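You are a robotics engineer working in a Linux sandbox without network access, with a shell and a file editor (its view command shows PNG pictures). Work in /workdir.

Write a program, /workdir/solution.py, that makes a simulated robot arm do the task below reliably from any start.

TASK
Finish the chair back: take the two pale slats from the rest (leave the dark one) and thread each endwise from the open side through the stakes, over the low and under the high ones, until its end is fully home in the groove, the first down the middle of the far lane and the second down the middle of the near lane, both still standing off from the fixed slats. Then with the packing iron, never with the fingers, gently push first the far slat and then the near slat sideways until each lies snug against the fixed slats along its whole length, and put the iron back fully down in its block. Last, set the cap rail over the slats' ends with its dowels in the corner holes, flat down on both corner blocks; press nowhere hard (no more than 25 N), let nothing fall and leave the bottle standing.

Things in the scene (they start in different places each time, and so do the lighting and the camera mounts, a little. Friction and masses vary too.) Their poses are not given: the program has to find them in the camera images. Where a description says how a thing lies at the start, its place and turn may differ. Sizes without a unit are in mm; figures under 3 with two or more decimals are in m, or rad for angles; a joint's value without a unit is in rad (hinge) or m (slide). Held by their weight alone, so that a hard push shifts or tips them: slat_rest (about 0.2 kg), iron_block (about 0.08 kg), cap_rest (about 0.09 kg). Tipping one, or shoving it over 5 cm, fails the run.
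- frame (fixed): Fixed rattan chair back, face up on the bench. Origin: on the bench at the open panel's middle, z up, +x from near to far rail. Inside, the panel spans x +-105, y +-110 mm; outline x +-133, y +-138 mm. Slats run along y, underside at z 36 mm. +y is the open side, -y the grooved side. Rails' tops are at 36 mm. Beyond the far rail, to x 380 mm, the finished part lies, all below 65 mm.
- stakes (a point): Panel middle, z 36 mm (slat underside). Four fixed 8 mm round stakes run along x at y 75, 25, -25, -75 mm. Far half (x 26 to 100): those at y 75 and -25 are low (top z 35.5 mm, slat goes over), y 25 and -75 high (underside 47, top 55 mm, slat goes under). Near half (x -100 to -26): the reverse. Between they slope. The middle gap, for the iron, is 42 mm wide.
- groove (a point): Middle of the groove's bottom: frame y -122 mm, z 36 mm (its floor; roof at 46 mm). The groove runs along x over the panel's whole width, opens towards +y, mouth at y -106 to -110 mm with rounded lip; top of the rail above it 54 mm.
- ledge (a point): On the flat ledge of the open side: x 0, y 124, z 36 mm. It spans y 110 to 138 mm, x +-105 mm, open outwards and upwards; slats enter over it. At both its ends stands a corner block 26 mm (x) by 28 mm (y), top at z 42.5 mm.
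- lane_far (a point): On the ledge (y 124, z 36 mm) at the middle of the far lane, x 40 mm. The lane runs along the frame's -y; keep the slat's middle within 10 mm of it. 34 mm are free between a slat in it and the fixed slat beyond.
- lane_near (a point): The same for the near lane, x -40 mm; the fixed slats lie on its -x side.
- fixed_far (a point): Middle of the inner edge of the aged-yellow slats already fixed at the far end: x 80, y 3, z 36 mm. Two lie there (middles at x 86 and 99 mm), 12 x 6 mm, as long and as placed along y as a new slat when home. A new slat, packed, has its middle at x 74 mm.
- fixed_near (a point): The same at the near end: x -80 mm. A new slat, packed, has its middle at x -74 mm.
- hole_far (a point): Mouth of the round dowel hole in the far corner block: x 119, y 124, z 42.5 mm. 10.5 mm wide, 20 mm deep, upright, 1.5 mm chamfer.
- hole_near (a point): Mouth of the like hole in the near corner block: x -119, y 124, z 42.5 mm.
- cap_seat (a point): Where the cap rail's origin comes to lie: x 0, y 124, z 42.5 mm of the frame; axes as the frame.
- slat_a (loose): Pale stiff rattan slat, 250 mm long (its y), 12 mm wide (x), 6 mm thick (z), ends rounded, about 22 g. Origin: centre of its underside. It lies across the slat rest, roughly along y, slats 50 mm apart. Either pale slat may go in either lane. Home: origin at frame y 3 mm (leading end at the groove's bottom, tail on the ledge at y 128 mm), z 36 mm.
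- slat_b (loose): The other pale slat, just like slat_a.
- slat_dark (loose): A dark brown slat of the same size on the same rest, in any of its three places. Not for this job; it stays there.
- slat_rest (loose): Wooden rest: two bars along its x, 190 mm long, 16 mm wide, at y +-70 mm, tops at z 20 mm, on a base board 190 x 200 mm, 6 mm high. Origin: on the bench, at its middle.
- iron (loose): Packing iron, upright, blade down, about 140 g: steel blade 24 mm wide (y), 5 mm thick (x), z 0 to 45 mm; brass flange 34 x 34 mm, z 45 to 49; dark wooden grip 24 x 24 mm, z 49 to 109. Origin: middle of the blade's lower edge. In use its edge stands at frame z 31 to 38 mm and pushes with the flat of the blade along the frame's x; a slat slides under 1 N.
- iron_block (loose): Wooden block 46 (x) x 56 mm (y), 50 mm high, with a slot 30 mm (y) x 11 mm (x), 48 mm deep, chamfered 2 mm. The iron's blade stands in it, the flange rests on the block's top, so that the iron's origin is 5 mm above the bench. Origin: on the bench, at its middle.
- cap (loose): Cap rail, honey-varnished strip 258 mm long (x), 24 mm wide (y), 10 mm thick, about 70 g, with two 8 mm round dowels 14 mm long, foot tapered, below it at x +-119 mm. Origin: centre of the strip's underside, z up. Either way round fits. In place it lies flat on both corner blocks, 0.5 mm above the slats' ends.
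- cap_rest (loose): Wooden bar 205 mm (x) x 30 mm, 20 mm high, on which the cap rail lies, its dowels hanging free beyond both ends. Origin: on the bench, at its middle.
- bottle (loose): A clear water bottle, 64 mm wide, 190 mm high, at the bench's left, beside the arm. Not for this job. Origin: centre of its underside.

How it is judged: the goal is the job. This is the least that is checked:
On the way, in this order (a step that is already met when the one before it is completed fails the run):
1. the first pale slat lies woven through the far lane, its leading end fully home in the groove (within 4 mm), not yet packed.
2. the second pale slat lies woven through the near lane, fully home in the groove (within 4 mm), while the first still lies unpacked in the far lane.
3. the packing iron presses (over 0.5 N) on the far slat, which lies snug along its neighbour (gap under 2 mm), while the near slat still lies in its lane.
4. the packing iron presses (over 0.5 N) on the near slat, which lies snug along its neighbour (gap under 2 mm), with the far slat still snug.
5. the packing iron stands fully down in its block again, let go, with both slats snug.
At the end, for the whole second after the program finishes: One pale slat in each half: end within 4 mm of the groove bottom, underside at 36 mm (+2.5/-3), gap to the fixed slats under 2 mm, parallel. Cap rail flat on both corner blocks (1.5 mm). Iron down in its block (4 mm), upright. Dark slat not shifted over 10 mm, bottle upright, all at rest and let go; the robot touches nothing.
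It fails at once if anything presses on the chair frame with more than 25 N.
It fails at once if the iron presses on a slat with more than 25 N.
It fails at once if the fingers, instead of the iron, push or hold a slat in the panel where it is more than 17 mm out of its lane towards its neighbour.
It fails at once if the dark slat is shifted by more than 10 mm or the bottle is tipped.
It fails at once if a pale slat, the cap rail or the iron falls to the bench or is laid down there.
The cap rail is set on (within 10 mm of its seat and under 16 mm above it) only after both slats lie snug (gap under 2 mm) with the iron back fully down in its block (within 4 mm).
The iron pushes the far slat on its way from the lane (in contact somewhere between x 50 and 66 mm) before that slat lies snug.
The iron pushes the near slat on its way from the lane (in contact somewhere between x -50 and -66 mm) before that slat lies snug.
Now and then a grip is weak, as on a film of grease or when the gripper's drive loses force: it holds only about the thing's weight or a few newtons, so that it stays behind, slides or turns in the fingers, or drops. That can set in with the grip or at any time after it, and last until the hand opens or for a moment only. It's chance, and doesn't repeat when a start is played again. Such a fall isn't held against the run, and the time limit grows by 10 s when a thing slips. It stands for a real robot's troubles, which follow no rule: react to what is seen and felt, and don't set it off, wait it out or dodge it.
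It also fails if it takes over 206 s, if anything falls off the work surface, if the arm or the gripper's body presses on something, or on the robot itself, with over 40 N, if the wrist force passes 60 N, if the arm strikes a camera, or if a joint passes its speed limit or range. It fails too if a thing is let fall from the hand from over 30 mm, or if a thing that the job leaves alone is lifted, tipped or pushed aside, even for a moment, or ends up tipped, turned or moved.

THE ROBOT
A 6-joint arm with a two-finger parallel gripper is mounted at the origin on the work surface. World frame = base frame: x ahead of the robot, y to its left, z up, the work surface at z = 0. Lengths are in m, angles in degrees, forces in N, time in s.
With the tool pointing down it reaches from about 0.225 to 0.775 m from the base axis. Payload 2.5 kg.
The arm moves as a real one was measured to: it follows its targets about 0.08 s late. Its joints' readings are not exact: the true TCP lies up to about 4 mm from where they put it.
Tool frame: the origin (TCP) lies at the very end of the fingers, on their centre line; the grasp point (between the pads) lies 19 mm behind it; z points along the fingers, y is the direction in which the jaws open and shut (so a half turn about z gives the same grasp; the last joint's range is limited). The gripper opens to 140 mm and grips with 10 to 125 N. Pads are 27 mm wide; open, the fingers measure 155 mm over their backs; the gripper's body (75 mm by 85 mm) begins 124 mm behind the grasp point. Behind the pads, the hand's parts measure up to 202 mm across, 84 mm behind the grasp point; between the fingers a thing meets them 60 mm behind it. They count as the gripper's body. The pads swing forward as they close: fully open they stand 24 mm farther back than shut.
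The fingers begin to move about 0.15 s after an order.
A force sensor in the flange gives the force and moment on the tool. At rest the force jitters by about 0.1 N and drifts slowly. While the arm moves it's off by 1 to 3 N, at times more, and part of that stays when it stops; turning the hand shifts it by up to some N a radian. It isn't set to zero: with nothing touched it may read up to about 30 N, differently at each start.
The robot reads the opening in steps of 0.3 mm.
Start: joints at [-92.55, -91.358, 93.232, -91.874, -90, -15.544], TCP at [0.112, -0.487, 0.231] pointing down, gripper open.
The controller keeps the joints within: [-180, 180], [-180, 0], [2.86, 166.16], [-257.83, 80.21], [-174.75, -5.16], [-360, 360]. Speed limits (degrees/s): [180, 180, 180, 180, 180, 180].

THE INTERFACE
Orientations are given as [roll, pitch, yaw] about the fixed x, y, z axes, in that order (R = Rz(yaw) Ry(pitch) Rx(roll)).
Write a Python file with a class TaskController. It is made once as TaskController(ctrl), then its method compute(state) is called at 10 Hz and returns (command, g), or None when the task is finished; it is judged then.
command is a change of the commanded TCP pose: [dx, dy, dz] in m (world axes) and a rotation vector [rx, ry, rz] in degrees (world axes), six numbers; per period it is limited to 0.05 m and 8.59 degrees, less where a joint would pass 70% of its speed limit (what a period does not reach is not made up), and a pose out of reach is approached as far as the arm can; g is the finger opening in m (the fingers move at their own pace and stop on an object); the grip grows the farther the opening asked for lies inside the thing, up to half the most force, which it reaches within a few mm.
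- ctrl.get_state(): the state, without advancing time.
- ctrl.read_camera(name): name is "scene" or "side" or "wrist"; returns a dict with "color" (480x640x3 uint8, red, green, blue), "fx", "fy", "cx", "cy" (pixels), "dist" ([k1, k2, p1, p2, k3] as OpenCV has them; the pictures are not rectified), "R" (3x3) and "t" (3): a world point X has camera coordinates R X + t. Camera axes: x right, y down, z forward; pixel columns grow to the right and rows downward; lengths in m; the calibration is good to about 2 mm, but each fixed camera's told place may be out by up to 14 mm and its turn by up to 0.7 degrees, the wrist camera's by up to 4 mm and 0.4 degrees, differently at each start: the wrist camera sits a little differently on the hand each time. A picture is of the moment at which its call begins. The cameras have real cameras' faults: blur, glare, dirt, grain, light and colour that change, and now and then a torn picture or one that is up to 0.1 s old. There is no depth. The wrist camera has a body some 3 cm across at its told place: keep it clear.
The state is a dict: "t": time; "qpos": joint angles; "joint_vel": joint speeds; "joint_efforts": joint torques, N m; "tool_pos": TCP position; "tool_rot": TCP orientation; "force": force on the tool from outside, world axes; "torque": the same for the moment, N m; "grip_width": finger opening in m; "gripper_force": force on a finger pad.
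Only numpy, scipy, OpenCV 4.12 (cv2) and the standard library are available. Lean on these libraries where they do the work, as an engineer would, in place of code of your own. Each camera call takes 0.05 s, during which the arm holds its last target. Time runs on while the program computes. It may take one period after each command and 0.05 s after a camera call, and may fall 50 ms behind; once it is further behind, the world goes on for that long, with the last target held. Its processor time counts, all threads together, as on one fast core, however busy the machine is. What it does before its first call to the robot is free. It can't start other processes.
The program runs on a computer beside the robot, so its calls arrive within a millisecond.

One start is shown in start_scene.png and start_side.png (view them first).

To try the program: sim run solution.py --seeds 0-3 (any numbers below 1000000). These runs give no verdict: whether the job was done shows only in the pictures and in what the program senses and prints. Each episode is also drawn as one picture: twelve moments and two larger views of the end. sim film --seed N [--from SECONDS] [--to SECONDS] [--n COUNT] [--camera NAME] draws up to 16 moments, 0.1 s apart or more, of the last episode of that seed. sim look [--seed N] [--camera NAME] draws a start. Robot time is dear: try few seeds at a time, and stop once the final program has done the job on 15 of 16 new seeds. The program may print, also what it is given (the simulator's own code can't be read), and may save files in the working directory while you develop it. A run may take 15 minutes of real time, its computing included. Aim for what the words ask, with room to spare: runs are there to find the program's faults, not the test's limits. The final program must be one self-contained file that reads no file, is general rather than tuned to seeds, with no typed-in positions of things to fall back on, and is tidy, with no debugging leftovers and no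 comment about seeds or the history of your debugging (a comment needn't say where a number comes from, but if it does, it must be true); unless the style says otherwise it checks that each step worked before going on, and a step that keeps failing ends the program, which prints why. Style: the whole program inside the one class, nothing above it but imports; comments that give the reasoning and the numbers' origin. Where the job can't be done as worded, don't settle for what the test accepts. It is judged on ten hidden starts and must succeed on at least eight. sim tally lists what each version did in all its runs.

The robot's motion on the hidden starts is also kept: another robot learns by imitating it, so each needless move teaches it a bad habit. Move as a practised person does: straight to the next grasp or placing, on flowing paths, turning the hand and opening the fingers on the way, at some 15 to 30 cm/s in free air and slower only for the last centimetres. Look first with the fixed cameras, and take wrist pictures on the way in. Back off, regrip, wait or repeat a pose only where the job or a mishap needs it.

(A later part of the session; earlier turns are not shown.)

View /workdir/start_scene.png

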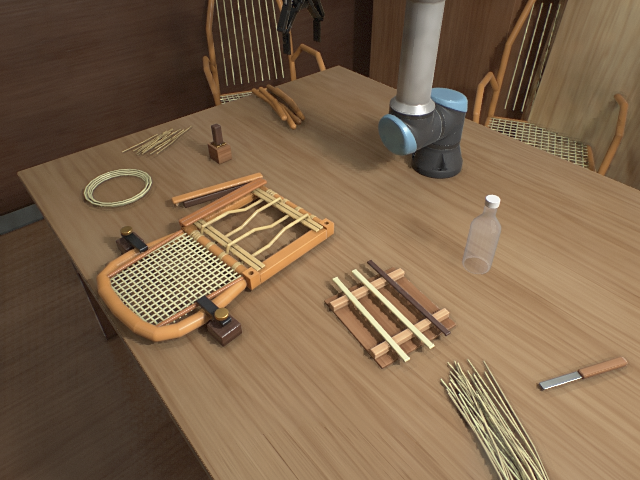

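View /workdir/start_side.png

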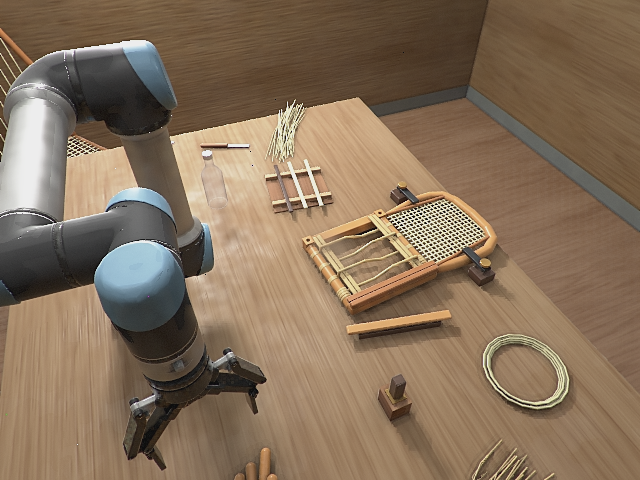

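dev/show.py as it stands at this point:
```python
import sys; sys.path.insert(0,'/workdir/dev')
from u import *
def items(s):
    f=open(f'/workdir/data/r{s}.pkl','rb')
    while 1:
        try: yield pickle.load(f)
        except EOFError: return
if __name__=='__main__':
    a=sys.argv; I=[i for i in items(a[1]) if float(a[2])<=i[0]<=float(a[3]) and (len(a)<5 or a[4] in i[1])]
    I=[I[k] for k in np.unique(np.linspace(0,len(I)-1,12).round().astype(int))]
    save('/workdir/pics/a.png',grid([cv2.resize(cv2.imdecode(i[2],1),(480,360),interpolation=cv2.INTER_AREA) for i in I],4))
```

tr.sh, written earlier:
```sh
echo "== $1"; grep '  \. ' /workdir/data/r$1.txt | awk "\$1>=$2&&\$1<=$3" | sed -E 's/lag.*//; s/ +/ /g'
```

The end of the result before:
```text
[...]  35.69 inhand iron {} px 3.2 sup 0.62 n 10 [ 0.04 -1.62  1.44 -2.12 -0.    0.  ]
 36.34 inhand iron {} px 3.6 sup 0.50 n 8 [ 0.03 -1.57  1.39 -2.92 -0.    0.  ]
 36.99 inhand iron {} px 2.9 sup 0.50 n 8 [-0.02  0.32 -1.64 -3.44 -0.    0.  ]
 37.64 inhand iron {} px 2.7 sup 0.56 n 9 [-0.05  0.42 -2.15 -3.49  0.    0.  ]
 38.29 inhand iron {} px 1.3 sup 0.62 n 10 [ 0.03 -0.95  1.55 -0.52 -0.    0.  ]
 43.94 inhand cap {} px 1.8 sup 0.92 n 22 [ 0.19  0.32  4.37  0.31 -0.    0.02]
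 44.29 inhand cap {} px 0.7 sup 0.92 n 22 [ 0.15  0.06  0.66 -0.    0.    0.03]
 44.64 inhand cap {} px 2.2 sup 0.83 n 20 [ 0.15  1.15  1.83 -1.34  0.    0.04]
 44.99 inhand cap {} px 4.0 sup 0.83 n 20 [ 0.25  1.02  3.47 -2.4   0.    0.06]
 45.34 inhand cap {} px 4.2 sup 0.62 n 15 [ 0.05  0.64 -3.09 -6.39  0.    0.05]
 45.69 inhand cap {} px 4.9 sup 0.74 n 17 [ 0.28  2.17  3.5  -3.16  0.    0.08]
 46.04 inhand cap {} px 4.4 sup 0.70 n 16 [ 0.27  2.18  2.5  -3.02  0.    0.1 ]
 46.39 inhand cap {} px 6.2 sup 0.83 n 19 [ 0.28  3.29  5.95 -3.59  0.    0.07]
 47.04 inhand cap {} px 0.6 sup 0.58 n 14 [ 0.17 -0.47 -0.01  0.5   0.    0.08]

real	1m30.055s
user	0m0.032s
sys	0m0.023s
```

```bash
cd /workdir/dev; cp ../data/r{9,10,11,12}.* ../data/old/; python3 - <<'E'
from show import *
ims=[];im2=[]
for s in range(9,13):
    A=list(items(s));I=[i for i in A if i[1]=='iron hand']
    ims.append(cv2.resize(cv2.imdecode(I[0][2],1)[180:360,190:340],(240,288)))
    for i in I[0:14:2]: ims.append(cv2.resize(cv2.imdecode(i[3][0],1)[180:360,190:340],(240,288),interpolation=cv2.INTER_CUBIC))
    I=[i for i in A if i[1]=='cap hand']
    for i in I[:8]: im2.append(cv2.imdecode(i[2],1)[:340,220:330])
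save('../pics/a.png',grid(ims,8));save('../pics/b.png',grid(im2,16))
E
bash tr.sh 12 16.2 17.5; grep -E "search|found" ../data/r12.txt
```

View /workdir/pics/a.png

View /workdir/pics/b.png

```text
== 12
 16.22 . take:237 [-130.5 410.6 20.7 0. 0. 18.1] F [ 4.6 22.9 -5.4] w 15.2 g 0.0
 16.32 . take:237 [-130.5 410.6 20.7 0. 0. 18.1] F [ 4.1 22.7 -4. ] w 9.9 g 26.8
 16.42 . weave:117 [-130.4 410.6 20.7 0. 0. 18.1] F [ 4. 22.6 -4.1] w 9.9 g 26.8
 16.57 . weave:117 [-130.5 410.6 21.2 -0. 0. 18.1] F [ 4.8 23.1 -5.6] w 11.8 g 3.9
 16.67 . weave:117 [-130.4 410.7 22. 0. -0. 18.1] F [ 4.7 23.1 -5.3] w 11.8 g 1.1
 16.77 . rest_slat:301 [-130.5 410.6 21.3 -0. 0. 18.1] F [ 5.1 23.1 -5.4] w 11.8 g 1.0
 16.87 . rest_slat:301 [-130.6 410.5 21.5 -0. 0. 18.1] F [ 5. 22.9 -5.4] w 11.8 g 1.0
 16.97 . rest_slat:301 [-130.6 410.5 23.4 -0. 0. 18.1] F [ 4.6 22.9 -5.7] w 11.8 g 0.9
 17.07 . rest_slat:301 [-130.6 410.5 28.1 -0. 0. 18.1] F [ 4.8 22.4 -6.3] w 9.6 g 0.0
 17.17 . rest_slat:302 [-130.5 410.5 36.1 -0. 0. 18.1] F [ 4.8 22.9 -6.7] w 9.0 g 0.0
 17.27 . rest_slat:303 [-130.5 410.6 45.9 -0. 0. 18.1] F [ 5. 22.7 -6.4] w 9.0 g 0.0
 17.37 . rest_slat:304 [-130.8 410.8 55. 0. -0. 18.1] F [ 5. 23.1 -5.7] w 9.0 g 0.0
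 17.47 . rest_slat:304 [-131.6 411.5 60.7 0. -0. 18.1] F [ 4.6 22.7 -5.2] w 9.0 g 0.0
  0.00 search frame 0.60 [554.   3.   0.   0.   0.  -3.]
  0.00 search frame 0.69 [539.  12.   0.   0.   0.  -3.]
  0.00 search rest 0.55 [518.16 335.76  -0.    -0.    -0.    13.92]
  0.00 search cap 0.64 [ 497.05 -254.31   20.     -0.     -0.    -14.08]
  0.00 search iron in block 0.57 [ 515.05 -407.31    5.     -0.     -0.    -24.08]
  0.00 search far slat 0.21 [578.69 353.79  20.    -0.    -0.    12.92]
  0.00 search far slat 0.81 [516.16 329.76  20.    -0.    -0.    13.92]
  0.00 search far slat 0.81 [469.62 325.74  20.    -0.    -0.    13.92]
 21.32 search near slat 0.71 [469.66 313.9    0.     0.     0.     7.92]
 21.32 search near slat 0.82 [469.66 319.9   20.     0.     0.     7.92]
 21.32 search near slat 0.76 [469.66 319.9   27.     0.     0.     7.92]
 21.32 search near slat 0.69 [469.66 313.9   36.     0.     0.     7.92]
 21.32 search near slat 0.59 [469.66 310.9   45.     0.     0.     7.92]
 21.32 search near slat 0.80 [469.66 313.9   15.     7.     0.     7.92]
 21.32 search near slat 0.79 [469.66 313.9   25.    10.     0.     7.92]
 21.32 search near slat 0.76 [466.66 328.9   15.    -7.     0.     7.92]
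 21.32 search near slat 0.81 [466.66 322.9   25.    -4.     0.     7.92]
 21.32 search near slat 0.69 [469.66 316.9   35.    -5.     0.     7.92]
 21.32 search near slat 0.74 [466.66 325.9   30.   -12.     0.     7.92]
 21.32 found near slat [-104.92  315.36   19.59    0.37    0.     12.66]
```

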